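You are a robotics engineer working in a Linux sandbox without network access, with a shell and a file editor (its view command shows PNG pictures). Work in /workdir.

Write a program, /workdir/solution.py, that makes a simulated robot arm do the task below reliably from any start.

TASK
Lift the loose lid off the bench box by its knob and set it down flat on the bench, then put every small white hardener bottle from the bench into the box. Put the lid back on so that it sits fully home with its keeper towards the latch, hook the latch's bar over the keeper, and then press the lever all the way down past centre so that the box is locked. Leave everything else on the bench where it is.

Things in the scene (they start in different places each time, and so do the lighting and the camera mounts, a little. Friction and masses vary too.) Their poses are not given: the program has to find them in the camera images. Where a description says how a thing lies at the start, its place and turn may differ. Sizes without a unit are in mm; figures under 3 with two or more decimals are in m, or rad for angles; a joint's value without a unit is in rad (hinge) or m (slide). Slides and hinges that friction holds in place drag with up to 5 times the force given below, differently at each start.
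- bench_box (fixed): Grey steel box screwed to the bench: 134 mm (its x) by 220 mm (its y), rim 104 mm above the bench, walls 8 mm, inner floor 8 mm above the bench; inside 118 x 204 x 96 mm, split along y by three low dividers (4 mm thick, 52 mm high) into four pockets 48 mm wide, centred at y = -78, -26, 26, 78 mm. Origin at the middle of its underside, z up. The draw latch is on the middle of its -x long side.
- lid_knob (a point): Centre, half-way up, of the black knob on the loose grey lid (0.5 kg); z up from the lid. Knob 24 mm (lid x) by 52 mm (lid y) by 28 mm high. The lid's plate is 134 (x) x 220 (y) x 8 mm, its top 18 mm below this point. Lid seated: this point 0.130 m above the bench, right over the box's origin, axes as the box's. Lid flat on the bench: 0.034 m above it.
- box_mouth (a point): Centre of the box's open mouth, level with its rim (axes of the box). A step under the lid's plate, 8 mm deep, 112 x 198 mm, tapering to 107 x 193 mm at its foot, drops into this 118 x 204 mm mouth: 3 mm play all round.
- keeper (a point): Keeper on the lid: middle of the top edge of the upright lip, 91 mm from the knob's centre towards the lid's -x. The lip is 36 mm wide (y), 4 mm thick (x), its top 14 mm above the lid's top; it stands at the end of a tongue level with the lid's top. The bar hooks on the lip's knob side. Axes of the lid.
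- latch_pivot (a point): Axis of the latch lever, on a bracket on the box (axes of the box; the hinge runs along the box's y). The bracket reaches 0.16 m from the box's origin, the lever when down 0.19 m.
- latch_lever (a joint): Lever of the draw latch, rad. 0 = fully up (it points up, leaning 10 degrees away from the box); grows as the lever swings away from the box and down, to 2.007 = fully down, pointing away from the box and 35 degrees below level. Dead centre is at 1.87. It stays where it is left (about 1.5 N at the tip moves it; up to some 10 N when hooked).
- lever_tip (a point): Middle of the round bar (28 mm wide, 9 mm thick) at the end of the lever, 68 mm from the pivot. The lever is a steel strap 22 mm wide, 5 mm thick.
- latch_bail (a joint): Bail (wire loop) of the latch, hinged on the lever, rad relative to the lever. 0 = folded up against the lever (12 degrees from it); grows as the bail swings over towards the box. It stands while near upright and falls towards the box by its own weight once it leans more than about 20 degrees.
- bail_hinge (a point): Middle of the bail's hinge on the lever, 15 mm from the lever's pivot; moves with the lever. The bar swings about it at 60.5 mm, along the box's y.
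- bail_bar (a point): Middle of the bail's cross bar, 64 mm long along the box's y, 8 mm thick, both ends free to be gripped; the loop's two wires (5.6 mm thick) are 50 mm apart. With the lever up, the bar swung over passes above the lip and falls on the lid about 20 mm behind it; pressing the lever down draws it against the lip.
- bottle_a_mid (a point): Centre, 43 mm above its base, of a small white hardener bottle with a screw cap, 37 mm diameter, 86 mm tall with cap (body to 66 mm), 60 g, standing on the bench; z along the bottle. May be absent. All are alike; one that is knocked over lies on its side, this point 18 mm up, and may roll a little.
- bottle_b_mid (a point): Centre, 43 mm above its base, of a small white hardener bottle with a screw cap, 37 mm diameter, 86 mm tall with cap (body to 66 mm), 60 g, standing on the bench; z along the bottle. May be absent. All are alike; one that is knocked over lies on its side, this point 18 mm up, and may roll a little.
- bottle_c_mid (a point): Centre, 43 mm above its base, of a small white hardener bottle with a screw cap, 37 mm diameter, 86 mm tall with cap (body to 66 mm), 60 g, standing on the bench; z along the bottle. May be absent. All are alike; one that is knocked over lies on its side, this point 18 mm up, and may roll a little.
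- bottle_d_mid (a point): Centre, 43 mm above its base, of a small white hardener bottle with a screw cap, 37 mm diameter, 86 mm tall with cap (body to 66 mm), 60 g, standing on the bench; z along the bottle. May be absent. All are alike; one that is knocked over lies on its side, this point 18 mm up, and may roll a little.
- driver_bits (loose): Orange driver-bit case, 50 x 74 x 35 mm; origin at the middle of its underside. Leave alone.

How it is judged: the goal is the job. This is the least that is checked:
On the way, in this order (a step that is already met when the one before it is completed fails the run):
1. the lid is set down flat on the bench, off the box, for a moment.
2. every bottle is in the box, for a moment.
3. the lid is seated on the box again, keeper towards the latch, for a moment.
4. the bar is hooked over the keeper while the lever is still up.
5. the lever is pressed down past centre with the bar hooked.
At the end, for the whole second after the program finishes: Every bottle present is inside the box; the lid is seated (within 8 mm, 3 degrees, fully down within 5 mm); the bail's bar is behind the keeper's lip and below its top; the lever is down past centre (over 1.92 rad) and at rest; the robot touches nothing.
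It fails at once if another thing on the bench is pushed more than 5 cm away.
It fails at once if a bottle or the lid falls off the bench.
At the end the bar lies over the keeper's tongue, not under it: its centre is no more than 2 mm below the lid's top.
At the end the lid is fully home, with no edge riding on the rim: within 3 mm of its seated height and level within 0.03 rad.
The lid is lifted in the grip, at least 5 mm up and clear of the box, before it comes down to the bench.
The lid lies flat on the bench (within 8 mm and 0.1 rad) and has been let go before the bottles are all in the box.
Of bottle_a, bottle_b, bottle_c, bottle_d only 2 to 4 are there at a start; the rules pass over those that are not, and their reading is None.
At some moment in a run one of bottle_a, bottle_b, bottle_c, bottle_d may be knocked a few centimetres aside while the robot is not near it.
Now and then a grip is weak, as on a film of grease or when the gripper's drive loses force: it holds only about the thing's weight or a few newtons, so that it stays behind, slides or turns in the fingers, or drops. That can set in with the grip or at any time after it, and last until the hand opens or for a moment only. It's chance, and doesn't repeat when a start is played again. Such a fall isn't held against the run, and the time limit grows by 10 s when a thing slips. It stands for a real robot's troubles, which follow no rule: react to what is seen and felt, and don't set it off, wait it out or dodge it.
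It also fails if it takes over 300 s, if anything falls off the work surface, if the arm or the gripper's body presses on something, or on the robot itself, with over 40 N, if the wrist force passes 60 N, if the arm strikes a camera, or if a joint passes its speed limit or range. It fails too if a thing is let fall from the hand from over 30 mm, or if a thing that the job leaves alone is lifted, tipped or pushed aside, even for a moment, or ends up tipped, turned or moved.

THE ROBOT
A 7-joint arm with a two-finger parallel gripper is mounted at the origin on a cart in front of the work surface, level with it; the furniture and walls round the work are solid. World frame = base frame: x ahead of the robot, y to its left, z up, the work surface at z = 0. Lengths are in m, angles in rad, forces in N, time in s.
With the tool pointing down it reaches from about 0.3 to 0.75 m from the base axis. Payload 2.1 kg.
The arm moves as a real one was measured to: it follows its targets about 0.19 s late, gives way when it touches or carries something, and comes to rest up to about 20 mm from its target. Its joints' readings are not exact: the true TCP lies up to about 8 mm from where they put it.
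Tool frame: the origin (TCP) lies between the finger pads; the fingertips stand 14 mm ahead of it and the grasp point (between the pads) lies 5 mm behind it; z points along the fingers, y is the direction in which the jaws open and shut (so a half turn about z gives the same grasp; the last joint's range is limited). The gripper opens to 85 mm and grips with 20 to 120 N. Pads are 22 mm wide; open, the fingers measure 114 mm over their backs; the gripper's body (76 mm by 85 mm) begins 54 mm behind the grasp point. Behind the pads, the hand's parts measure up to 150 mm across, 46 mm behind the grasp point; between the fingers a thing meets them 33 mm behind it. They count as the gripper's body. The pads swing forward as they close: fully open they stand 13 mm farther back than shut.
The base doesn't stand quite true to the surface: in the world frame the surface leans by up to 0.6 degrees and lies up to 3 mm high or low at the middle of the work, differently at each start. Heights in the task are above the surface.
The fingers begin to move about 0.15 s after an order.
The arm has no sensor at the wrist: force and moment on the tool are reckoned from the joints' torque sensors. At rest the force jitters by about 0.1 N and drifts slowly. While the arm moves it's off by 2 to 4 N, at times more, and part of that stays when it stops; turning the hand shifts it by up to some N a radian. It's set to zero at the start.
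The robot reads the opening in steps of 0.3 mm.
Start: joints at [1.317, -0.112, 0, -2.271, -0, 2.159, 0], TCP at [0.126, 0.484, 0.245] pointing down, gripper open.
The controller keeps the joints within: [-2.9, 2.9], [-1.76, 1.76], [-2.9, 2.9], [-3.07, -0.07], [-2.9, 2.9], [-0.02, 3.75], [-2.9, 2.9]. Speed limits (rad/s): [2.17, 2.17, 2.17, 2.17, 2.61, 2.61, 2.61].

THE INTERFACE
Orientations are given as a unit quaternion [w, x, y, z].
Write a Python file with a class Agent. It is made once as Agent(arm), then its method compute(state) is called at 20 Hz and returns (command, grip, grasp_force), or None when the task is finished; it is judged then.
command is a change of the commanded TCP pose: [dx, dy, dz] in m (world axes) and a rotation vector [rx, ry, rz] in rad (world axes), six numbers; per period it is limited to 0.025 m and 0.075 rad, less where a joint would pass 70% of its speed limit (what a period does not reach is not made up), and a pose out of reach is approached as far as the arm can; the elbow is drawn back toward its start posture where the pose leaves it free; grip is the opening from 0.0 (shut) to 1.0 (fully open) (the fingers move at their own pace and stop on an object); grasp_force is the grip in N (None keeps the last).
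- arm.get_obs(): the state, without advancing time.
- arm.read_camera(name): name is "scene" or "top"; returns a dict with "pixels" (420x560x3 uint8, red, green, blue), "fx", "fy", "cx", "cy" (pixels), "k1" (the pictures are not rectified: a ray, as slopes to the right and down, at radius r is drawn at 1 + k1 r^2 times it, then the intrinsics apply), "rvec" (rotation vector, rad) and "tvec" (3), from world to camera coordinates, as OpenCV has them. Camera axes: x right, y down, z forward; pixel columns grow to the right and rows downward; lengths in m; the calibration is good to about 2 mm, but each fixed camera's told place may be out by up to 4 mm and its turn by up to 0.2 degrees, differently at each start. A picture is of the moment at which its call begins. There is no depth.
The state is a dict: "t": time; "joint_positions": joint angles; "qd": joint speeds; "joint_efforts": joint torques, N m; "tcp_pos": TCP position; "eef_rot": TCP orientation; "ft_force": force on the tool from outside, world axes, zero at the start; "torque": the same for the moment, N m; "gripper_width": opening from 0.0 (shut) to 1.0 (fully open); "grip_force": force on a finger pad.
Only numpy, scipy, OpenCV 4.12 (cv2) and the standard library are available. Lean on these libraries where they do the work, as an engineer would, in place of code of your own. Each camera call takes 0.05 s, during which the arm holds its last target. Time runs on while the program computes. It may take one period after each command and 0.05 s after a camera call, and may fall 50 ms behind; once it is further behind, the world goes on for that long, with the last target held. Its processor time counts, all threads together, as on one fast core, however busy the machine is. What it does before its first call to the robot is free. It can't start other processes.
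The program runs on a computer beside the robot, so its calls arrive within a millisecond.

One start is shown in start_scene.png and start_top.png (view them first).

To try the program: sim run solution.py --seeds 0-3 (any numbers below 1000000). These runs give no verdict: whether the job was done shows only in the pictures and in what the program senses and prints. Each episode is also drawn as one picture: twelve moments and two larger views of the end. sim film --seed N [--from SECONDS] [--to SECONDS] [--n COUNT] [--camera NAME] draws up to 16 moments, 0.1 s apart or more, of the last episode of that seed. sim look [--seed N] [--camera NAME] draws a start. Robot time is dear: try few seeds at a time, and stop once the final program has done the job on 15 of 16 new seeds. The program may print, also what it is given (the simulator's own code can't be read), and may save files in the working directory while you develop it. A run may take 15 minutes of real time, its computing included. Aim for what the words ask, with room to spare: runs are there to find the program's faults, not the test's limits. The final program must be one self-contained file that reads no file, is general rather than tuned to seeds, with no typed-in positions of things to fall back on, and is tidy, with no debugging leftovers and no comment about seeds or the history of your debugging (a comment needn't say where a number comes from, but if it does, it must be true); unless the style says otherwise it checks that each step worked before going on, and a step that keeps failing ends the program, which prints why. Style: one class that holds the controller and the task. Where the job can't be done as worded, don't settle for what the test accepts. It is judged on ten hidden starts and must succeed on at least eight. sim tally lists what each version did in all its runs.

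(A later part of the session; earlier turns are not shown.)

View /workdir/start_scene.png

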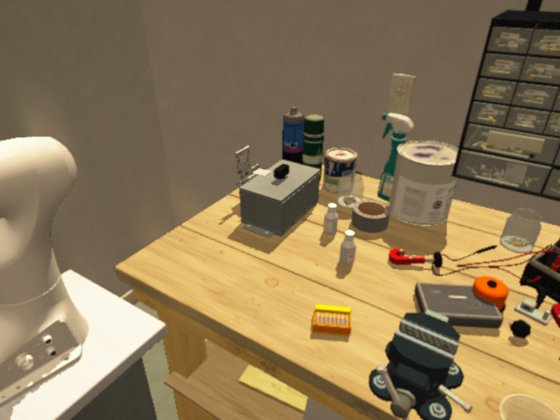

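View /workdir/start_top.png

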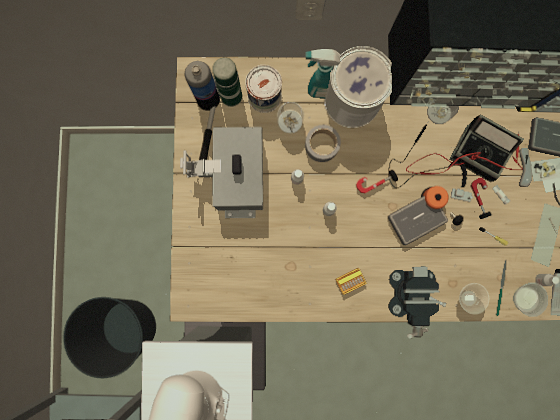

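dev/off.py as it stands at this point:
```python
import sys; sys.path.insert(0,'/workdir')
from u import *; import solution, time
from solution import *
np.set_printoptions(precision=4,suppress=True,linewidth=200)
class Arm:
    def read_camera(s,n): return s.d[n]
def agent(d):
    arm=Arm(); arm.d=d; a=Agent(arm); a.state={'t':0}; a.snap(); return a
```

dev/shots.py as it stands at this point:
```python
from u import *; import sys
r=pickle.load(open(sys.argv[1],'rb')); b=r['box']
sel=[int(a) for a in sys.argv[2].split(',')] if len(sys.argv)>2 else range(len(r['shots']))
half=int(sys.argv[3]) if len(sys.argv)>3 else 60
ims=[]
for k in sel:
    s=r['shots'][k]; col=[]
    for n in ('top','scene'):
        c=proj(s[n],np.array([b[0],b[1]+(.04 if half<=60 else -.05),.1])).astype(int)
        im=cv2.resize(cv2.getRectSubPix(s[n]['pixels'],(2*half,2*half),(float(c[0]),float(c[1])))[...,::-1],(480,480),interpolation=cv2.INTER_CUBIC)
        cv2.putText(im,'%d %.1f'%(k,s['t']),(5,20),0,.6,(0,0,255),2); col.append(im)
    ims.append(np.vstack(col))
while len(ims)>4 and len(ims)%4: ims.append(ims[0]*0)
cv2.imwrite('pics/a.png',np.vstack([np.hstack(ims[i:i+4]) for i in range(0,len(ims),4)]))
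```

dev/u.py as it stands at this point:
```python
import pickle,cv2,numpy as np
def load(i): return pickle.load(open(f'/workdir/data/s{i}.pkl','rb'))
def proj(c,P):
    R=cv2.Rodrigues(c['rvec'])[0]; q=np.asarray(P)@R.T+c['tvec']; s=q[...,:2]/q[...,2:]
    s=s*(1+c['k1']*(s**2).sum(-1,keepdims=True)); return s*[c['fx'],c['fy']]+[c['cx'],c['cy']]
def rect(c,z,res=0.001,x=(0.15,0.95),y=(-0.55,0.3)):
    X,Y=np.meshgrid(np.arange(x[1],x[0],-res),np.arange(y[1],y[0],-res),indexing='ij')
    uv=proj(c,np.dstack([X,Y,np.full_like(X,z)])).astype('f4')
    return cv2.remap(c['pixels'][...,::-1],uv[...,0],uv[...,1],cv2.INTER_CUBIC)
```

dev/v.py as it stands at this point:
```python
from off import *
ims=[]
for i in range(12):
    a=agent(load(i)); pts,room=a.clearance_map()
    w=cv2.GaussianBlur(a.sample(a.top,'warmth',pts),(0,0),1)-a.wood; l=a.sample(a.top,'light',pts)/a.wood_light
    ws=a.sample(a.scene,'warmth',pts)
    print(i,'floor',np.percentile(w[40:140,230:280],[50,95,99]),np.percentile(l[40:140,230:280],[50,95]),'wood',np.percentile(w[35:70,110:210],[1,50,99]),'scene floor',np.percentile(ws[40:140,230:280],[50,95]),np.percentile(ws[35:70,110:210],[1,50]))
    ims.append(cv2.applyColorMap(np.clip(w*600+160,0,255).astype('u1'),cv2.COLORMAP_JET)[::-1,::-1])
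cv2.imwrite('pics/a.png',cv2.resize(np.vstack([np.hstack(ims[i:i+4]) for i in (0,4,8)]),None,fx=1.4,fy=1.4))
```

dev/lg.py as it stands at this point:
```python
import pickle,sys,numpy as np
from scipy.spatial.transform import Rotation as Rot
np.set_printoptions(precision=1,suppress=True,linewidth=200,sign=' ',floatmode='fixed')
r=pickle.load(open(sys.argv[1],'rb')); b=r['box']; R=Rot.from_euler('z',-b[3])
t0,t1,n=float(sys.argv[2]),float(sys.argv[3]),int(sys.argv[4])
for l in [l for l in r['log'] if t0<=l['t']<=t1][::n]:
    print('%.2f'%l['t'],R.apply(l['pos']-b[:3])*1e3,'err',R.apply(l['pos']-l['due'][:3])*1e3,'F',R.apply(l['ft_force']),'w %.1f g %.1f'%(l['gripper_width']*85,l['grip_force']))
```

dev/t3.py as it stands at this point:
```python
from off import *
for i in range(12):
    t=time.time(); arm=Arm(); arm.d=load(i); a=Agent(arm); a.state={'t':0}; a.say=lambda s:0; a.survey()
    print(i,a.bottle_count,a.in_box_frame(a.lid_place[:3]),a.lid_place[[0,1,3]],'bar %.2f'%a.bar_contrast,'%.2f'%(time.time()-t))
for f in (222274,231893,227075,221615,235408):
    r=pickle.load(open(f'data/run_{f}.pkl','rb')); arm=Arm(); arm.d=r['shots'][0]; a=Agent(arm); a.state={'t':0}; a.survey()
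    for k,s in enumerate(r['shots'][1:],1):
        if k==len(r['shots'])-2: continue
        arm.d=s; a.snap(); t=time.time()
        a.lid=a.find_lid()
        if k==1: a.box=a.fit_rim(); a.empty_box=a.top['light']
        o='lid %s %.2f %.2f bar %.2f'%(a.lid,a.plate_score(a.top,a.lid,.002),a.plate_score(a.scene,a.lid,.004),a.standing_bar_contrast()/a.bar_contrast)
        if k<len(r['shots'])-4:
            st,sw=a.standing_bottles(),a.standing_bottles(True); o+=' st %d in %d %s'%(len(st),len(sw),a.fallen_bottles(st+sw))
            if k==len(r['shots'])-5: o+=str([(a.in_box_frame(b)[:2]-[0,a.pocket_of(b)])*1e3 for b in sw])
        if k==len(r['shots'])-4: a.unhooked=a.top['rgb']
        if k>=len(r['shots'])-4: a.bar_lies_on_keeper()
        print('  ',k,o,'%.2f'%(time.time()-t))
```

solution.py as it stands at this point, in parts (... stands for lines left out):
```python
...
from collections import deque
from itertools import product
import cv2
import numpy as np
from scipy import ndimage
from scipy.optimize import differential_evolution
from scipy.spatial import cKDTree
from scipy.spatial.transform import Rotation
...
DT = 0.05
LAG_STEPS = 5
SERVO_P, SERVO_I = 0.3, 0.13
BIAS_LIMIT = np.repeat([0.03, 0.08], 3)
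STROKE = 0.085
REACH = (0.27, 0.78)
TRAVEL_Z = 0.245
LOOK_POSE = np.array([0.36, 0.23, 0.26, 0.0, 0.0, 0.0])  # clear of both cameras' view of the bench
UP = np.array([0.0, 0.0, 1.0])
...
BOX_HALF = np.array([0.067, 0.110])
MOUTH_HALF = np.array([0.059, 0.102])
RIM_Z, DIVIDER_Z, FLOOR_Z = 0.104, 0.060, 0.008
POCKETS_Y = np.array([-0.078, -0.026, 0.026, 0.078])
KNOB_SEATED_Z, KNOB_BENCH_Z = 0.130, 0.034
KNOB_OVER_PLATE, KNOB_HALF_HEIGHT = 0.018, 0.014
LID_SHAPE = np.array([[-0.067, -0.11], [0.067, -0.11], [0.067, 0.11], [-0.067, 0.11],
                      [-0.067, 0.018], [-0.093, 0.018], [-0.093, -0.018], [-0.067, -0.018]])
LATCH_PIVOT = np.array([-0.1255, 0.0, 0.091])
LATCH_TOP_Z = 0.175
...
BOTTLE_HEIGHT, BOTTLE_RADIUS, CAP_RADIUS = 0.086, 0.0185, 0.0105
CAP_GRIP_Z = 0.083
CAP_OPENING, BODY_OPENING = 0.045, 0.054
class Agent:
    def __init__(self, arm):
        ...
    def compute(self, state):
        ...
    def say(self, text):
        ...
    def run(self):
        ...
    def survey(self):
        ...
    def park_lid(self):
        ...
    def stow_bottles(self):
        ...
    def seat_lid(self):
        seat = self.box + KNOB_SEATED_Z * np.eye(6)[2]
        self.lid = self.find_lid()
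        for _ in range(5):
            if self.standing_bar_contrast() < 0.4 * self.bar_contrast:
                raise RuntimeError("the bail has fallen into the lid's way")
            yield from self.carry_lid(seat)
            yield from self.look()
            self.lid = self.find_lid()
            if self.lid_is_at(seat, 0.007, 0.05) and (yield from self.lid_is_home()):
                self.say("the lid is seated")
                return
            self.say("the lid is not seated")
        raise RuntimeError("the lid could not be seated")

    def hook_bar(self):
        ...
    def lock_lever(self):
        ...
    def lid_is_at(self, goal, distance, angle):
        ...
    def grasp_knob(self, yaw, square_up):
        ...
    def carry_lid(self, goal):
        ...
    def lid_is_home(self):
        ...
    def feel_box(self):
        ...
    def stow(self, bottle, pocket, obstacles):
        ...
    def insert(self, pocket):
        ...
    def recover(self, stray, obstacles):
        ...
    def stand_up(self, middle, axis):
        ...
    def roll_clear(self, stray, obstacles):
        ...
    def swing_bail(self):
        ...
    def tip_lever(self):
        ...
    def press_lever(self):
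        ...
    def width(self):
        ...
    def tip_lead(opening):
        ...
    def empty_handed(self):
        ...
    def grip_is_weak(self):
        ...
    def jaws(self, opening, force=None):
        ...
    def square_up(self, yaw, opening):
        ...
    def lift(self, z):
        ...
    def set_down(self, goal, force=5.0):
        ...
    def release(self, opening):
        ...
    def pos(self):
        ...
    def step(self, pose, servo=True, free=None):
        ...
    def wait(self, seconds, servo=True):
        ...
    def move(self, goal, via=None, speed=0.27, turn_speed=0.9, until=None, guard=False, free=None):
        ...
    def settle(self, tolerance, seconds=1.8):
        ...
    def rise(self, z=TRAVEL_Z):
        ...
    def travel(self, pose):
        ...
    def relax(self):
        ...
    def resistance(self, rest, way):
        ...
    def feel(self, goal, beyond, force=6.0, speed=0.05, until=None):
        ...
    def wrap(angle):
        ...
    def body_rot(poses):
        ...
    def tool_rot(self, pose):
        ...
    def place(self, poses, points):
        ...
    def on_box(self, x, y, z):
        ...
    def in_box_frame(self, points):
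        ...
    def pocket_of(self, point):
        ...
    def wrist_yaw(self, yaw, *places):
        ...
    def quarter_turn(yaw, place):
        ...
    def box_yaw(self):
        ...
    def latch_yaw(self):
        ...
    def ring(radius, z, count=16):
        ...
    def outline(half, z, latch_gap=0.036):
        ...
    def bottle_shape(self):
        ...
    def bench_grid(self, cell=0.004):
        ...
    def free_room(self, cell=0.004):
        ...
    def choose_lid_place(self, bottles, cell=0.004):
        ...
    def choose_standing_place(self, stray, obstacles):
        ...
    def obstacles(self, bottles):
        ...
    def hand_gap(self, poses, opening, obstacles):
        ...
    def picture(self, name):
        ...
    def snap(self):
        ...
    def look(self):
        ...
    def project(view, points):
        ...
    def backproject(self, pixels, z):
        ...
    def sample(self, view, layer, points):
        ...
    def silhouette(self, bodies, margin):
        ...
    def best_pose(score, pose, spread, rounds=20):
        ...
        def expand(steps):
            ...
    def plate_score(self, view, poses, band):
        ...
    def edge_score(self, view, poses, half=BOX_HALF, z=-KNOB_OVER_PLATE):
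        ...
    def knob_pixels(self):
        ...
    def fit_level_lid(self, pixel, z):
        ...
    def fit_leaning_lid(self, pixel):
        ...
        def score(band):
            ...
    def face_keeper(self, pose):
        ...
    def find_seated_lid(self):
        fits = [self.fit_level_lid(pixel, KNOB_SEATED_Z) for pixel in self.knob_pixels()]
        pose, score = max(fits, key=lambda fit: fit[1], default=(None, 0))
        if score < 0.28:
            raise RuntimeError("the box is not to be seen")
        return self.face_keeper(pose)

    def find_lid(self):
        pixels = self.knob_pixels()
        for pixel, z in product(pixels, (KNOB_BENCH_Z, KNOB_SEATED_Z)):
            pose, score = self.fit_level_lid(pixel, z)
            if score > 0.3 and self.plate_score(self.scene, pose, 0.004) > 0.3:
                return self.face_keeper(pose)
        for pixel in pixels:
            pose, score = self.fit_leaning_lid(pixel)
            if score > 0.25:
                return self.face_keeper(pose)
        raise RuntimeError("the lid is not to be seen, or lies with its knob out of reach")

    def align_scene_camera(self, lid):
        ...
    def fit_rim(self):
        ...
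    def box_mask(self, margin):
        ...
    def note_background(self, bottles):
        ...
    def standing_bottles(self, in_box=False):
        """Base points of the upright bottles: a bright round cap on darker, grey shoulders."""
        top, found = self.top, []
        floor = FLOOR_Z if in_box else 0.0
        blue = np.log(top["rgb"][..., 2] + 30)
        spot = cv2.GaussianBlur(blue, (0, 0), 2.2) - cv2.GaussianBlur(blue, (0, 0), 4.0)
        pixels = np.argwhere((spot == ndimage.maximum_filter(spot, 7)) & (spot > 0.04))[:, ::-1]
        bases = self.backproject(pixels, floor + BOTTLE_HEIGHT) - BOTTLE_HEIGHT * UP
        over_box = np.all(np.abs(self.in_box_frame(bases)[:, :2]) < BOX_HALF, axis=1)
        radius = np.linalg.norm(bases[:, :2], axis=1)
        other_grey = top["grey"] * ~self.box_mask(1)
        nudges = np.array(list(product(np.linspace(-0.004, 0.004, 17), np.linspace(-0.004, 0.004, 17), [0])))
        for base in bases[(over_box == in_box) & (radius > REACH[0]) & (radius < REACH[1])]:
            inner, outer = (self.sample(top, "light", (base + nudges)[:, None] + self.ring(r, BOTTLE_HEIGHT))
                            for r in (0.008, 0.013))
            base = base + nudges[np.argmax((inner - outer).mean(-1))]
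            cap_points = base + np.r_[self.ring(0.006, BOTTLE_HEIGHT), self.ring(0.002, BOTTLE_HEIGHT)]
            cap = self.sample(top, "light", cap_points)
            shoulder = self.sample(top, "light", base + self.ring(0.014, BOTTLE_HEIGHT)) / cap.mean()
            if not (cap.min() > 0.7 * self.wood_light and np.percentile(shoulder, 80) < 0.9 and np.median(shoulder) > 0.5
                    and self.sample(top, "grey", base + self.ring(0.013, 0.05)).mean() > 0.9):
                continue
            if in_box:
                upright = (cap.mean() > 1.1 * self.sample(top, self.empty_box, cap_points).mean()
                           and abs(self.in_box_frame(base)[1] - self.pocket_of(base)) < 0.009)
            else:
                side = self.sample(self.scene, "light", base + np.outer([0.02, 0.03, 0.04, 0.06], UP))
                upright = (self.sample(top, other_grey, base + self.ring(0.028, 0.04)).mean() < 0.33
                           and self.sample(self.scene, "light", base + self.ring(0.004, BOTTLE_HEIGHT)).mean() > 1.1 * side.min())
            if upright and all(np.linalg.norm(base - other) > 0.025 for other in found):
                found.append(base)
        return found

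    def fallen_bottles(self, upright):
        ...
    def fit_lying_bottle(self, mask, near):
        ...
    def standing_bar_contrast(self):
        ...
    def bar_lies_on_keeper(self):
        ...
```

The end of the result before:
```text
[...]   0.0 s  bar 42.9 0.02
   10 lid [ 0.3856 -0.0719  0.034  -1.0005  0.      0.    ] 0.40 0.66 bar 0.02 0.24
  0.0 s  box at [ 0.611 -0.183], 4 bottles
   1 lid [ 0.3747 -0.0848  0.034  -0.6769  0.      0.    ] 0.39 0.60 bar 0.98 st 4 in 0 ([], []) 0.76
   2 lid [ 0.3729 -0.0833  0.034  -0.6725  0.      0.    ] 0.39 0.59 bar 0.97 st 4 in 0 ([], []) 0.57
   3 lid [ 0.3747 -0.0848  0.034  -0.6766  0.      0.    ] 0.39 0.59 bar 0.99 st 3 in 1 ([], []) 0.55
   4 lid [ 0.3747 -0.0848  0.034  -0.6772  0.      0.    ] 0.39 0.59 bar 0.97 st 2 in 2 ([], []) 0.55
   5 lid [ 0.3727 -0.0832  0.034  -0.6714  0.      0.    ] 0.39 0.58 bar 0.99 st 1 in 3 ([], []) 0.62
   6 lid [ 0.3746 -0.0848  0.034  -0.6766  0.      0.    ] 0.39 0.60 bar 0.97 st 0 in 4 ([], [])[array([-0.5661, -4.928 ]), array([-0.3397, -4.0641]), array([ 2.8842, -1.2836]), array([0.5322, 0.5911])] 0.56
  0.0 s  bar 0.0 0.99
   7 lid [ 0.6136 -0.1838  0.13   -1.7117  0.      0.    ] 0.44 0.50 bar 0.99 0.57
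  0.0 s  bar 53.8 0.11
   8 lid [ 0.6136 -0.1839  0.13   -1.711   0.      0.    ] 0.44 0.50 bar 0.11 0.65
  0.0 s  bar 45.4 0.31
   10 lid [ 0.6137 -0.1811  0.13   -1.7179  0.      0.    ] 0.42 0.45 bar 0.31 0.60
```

```bash
cd /workdir; sed -i 's/if score > 0.3 and self.plate_score(self.scene, pose, 0.004) > 0.3/if score > 0.22 and self.plate_score(self.scene, pose, 0.004) > 0.25/; s/if score < 0.28:/if score < 0.22:/; s/self.pocket_of(base)) < 0.009/self.pocket_of(base)) < 0.011/; s/lid_is_at(seat, 0.007, 0.05)/lid_is_at(seat, 0.009, 0.05)/' solution.py
cat > dev/t5.py <<'E'
from off import *
for i in range(12):
    arm=Arm(); arm.d=load(i); a=Agent(arm); a.state={'t':0}; a.say=lambda s:0; a.survey()
    lid,goal=a.lid,a.lid_place; turn=a.wrap(goal[3]-lid[3]); away=a.in_box_frame(goal[:3])
    gate=np.r_[a.on_box(0,np.clip(away[1],-.19,.19),0),lid[3],0,0]; g=goal.copy(); g[3]=lid[3]+turn
    s=np.linspace(0,1,60)[:,None]; path=(1-s)**3*lid+3*s*(1-s)*gate+s**3*g
    P=np.concatenate([np.linspace(LID_SHAPE[k],LID_SHAPE[(k+1)%8],40) for k in range(8)])
    Q=a.in_box_frame(a.place(path,np.pad(P,((0,0),(0,1)))).reshape(-1,3)).reshape(60,-1,3)
    d=np.hypot(np.maximum(0,Q[...,0]+.112),np.maximum(0,abs(Q[...,1])-.032)).min(1)
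    print(i,'turn %.2f'%turn,'gap',d.min(),d[10:].min())
for f in (222274,231893,227075,235408):
    r=pickle.load(open(f'data/run_{f}.pkl','rb')); arm=Arm(); arm.d=r['shots'][0]; a=Agent(arm); a.state={'t':0}; a.survey()
    arm.d=r['shots'][-5]; a.snap(); a.lid=a.find_lid(); t=time.time(); ob=a.obstacles([])
    p=a.choose_standing_place(np.array([.5,-.35,.018,0,0,0]),ob); lean=np.pi/4*np.r_[0,0,0,0,-np.sin(p[3]),np.cos(p[3])]
    print(p,a.hand_gap(np.array([p+lean,p-lean]),.07,ob),time.time()-t)
E
python3 dev/t5.py; python3 dev/shots.py data/run_227075.pkl 2,3,4,8
```

View /workdir/pics/a.png

```text
0 turn 1.57 gap 0.01895189633205817 0.034892537911078776
1 turn 1.31 gap 0.018987462297749655 0.037206085600717385
2 turn 1.57 gap 0.018958397956572323 0.03539741242013946
3 turn 1.57 gap 0.018984895101955737 0.03724436890266024
4 turn 1.31 gap 0.018986166264115548 0.03721584413517034
5 turn 0.00 gap 0.01899999999999999 0.036933195080574154
6 turn 1.57 gap 0.018983596721953155 0.037257387494283006
7 turn -1.05 gap 0.018999992707050467 0.03651807107321079
8 turn 1.31 gap 0.01898605890985662 0.037209158566327775
9 turn 1.31 gap 0.01896546538706681 0.037099632955640664
10 turn -1.05 gap 0.018999656903897613 0.036517211438855425
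11 turn 1.05 gap 0.018971995522561347 0.037072148046718816
  0.0 s  box at [ 0.561 -0.164], 4 bottles
[ 0.34   -0.288   0.0185  1.468   0.      0.    ] [0.0293 0.0259] 1.4099433422088623
  0.0 s  box at [ 0.604 -0.1  ], 2 bottles
[ 0.5    -0.32    0.0185  0.4015  0.      0.    ] [0.0323 0.027 ] 1.9167678356170654
  0.0 s  box at [ 0.655 -0.126], 2 bottles
[ 0.484  -0.352   0.0185  0.342   0.      0.    ] [0.0308 0.0485] 2.260150194168091
  0.0 s  box at [ 0.611 -0.183], 4 bottles
[ 0.404  -0.32    0.0185  1.5009  0.      0.    ] [0.033  0.0311] 1.7484774589538574
```

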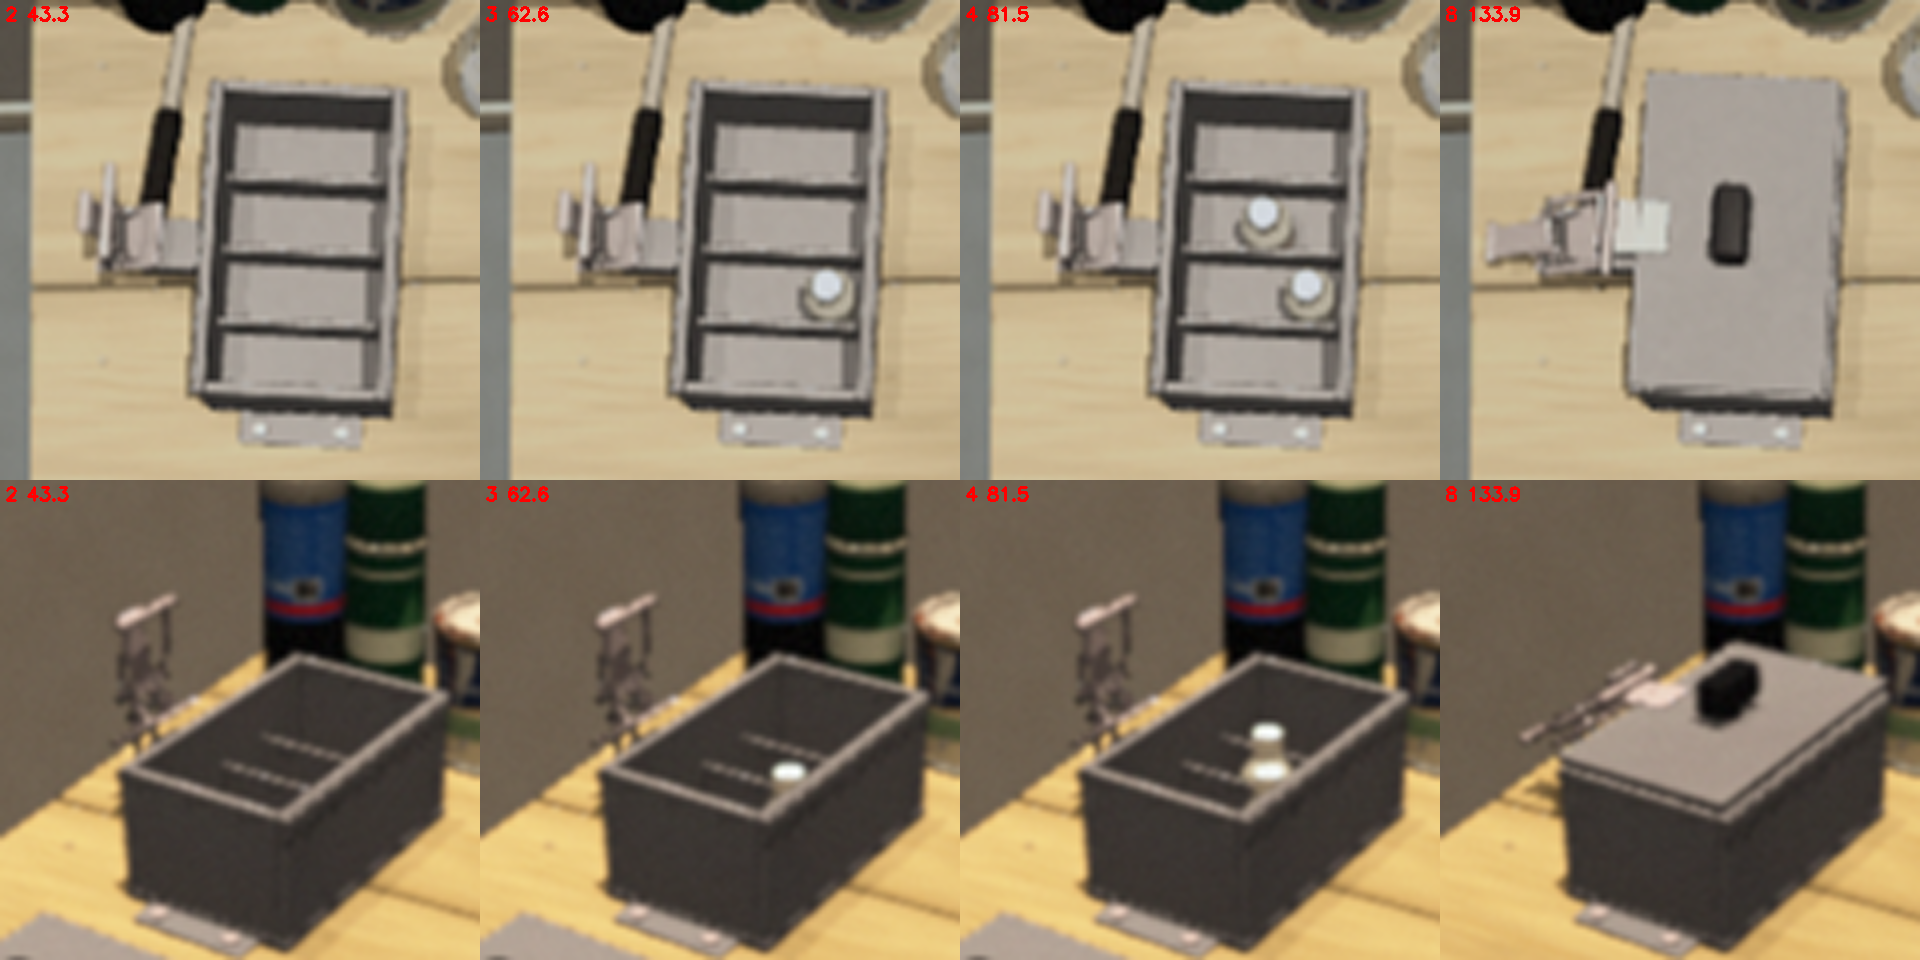

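```bash
cd /workdir; cat > dev/v.py <<'E'
from u import *
rows=[]
for f in (222274,227075,235408):
    r=pickle.load(open(f'data/run_{f}.pkl','rb')); b=r['box']; row=[]
    for n in ('scene','top'):
      for k in (-4,-1):
        s=r['shots'][k][n]; c=proj(s,np.array([b[0],b[1],.11])).round()
        row.append(cv2.resize(cv2.getRectSubPix(s['pixels'],(101,101) if n=='scene' else (69,101),(c[0],c[1]))[...,::-1],None,fx=6,fy=6,interpolation=cv2.INTER_CUBIC))
    rows.append(np.hstack(row))
cv2.imwrite('pics/a.png',np.vstack(rows))
E
python3 dev/v.py; python3 dev/lg.py data/run_227075.pkl 125.5 131.5 3
```

View /workdir/pics/a.png

```text
125.53 [-183.7   -1.3  144.1] err [ 0.3 -1.3  2.6] F [ 4.4  2.9 -0.4] w 0.0 g 0.0
125.68 [-183.5   -2.6  139.5] err [ 0.5 -2.6  2.5] F [ 4.8  3.7 -0.2] w 0.0 g 0.0
125.83 [-183.2   -3.7  135.2] err [ 0.8 -3.7  2.7] F [ 5.3  4.1 -0.2] w 0.0 g 0.0
125.98 [-183.4   -2.3  131.6] err [ 0.6 -2.3  3.6] F [ 6.0  3.4  0.6] w 0.0 g 0.0
126.13 [-183.8   -1.2  129.1] err [ 0.2 -1.2  5.6] F [ 4.5  0.6  3.4] w -0.0 g 1.9
126.28 [-183.8   -1.1  128.9] err [ 0.2 -1.1  9.9] F [ 4.0 -0.5  4.7] w -0.0 g 2.2
126.43 [-184.1   -0.3  126.8] err [-0.1 -0.3 12.3] F [ 2.7  0.8  4.7] w -0.0 g 2.2
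126.58 [-184.4    0.9  122.4] err [-0.4  0.9 12.4] F [ 4.9  1.1  4.5] w -0.0 g 2.0
126.73 [-184.5    1.9  117.3] err [-0.5  1.9 11.8] F [ 4.6  1.9  5.3] w -0.0 g 1.7
126.88 [-184.6    2.4  112.4] err [-0.6  2.4 11.4] F [ 4.1  3.2  3.7] w -0.0 g 1.6
127.03 [-184.6    2.6  108.0] err [-0.6  2.6 11.5] F [ 4.0  1.5  5.4] w -0.0 g 1.5
127.18 [-184.6    2.6  103.7] err [-0.6  2.6 11.7] F [ 5.0  1.6  4.5] w -0.0 g 1.9
127.33 [-184.5    2.5  100.6] err [-0.5  2.5 13.1] F [ 5.5  1.6  5.2] w -0.0 g 2.6
127.48 [-184.2    2.5   97.6] err [-0.2  2.5 14.6] F [ 4.0  3.0  5.5] w -0.0 g 2.7
127.63 [-183.6    2.4   94.1] err [  0.4   2.4  15.6] F [ 6.4  3.5  5.1] w -0.0 g 2.8
127.78 [-182.9    2.4   90.8] err [  1.1   2.4  16.0] F [ 5.5  3.7  6.1] w -0.0 g 2.7
127.93 [-182.1    2.4   87.9] err [  1.9   2.4  16.1] F [ 5.5  3.6  6.5] w -0.0 g 2.6
128.08 [-181.3    2.3   85.4] err [  2.7   2.3  16.6] F [ 6.5  4.8  6.0] w -0.0 g 2.5
128.23 [-180.8    2.2   83.0] err [  3.2   2.2  17.2] F [ 6.8  4.5  6.3] w -0.0 g 2.4
128.38 [-180.8    1.9   80.1] err [  3.2   1.9  17.3] F [ 7.6  3.5  6.9] w 0.0 g 2.3
128.53 [-180.9    1.4   76.6] err [  3.1   1.4  16.8] F [ 4.6  4.8  5.8] w 0.0 g 2.2
128.68 [-181.4    1.2   75.4] err [  2.6   1.2  18.6] F [ 5.3  5.9  7.2] w -0.0 g 2.6
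128.83 [-182.4    1.1   74.7] err [  1.6   1.1  20.9] F [ 6.1  5.3  9.9] w -0.0 g 3.6
128.98 [-182.7    1.0   74.4] err [  1.3   1.0  23.6] F [  6.6   4.6  11.1] w -0.0 g 4.2
129.13 [-182.7    1.0   74.3] err [  1.3   1.0  26.5] F [  6.5   4.3  13.0] w -0.0 g 4.8
129.28 [-182.7    1.0   74.2] err [  1.3   1.0  29.4] F [  6.8   3.7  14.5] w -0.0 g 5.4
129.43 [-182.7    1.0   74.1] err [  1.3   1.0  32.3] F [  7.4   3.4  16.4] w -0.0 g 6.0
129.58 [-182.7    0.9   74.0] err [  1.3   0.9  35.3] F [  7.9   2.8  18.0] w -0.0 g 6.5
129.73 [-182.7    0.9   73.9] err [  1.3   0.9  38.2] F [  7.9   2.5  19.2] w -0.0 g 7.1
129.88 [-182.7    0.9   73.9] err [  1.3   0.9  41.1] F [  7.8   2.2  20.6] w -0.0 g 7.7
130.03 [-182.7    0.9   73.8] err [  1.3   0.9  44.0] F [  7.9   1.5  22.2] w -0.0 g 8.3
130.18 [-182.7    0.9   73.7] err [  1.3   0.9  46.9] F [  8.1   1.8  23.7] w -0.0 g 8.9
130.33 [-182.7    0.8   73.6] err [  1.3   0.8  49.8] F [  8.5   1.1  25.6] w -0.0 g 9.5
130.48 [-182.7    0.8   73.5] err [  1.3   0.8  52.7] F [  8.7   0.9  27.1] w -0.0 g 10.1
130.63 [-182.7    0.8   73.4] err [  1.3   0.8  55.7] F [  8.8   0.7  28.5] w -0.0 g 10.7
130.78 [-182.7    0.8   73.4] err [  1.3   0.8  58.6] F [  9.2   0.2  30.3] w -0.0 g 11.2
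130.93 [-182.7    0.8   73.3] err [ 0.0  0.0  0.0] F [  9.5   0.0  31.3] w -0.0 g 11.6
131.08 [-182.8    1.1   74.0] err [-0.1  0.3  0.7] F [  6.7   2.0  14.9] w -0.0 g 5.4
131.23 [-187.1   -1.0   74.4] err [-4.4 -1.8 -6.9] F [ 5.7  3.1 -1.2] w 0.0 g 0.0
131.38 [-189.5   -3.2   85.3] err [ -6.8  -4.0 -17.0] F [ 5.8  3.2 -1.6] w 0.0 g 0.0
```

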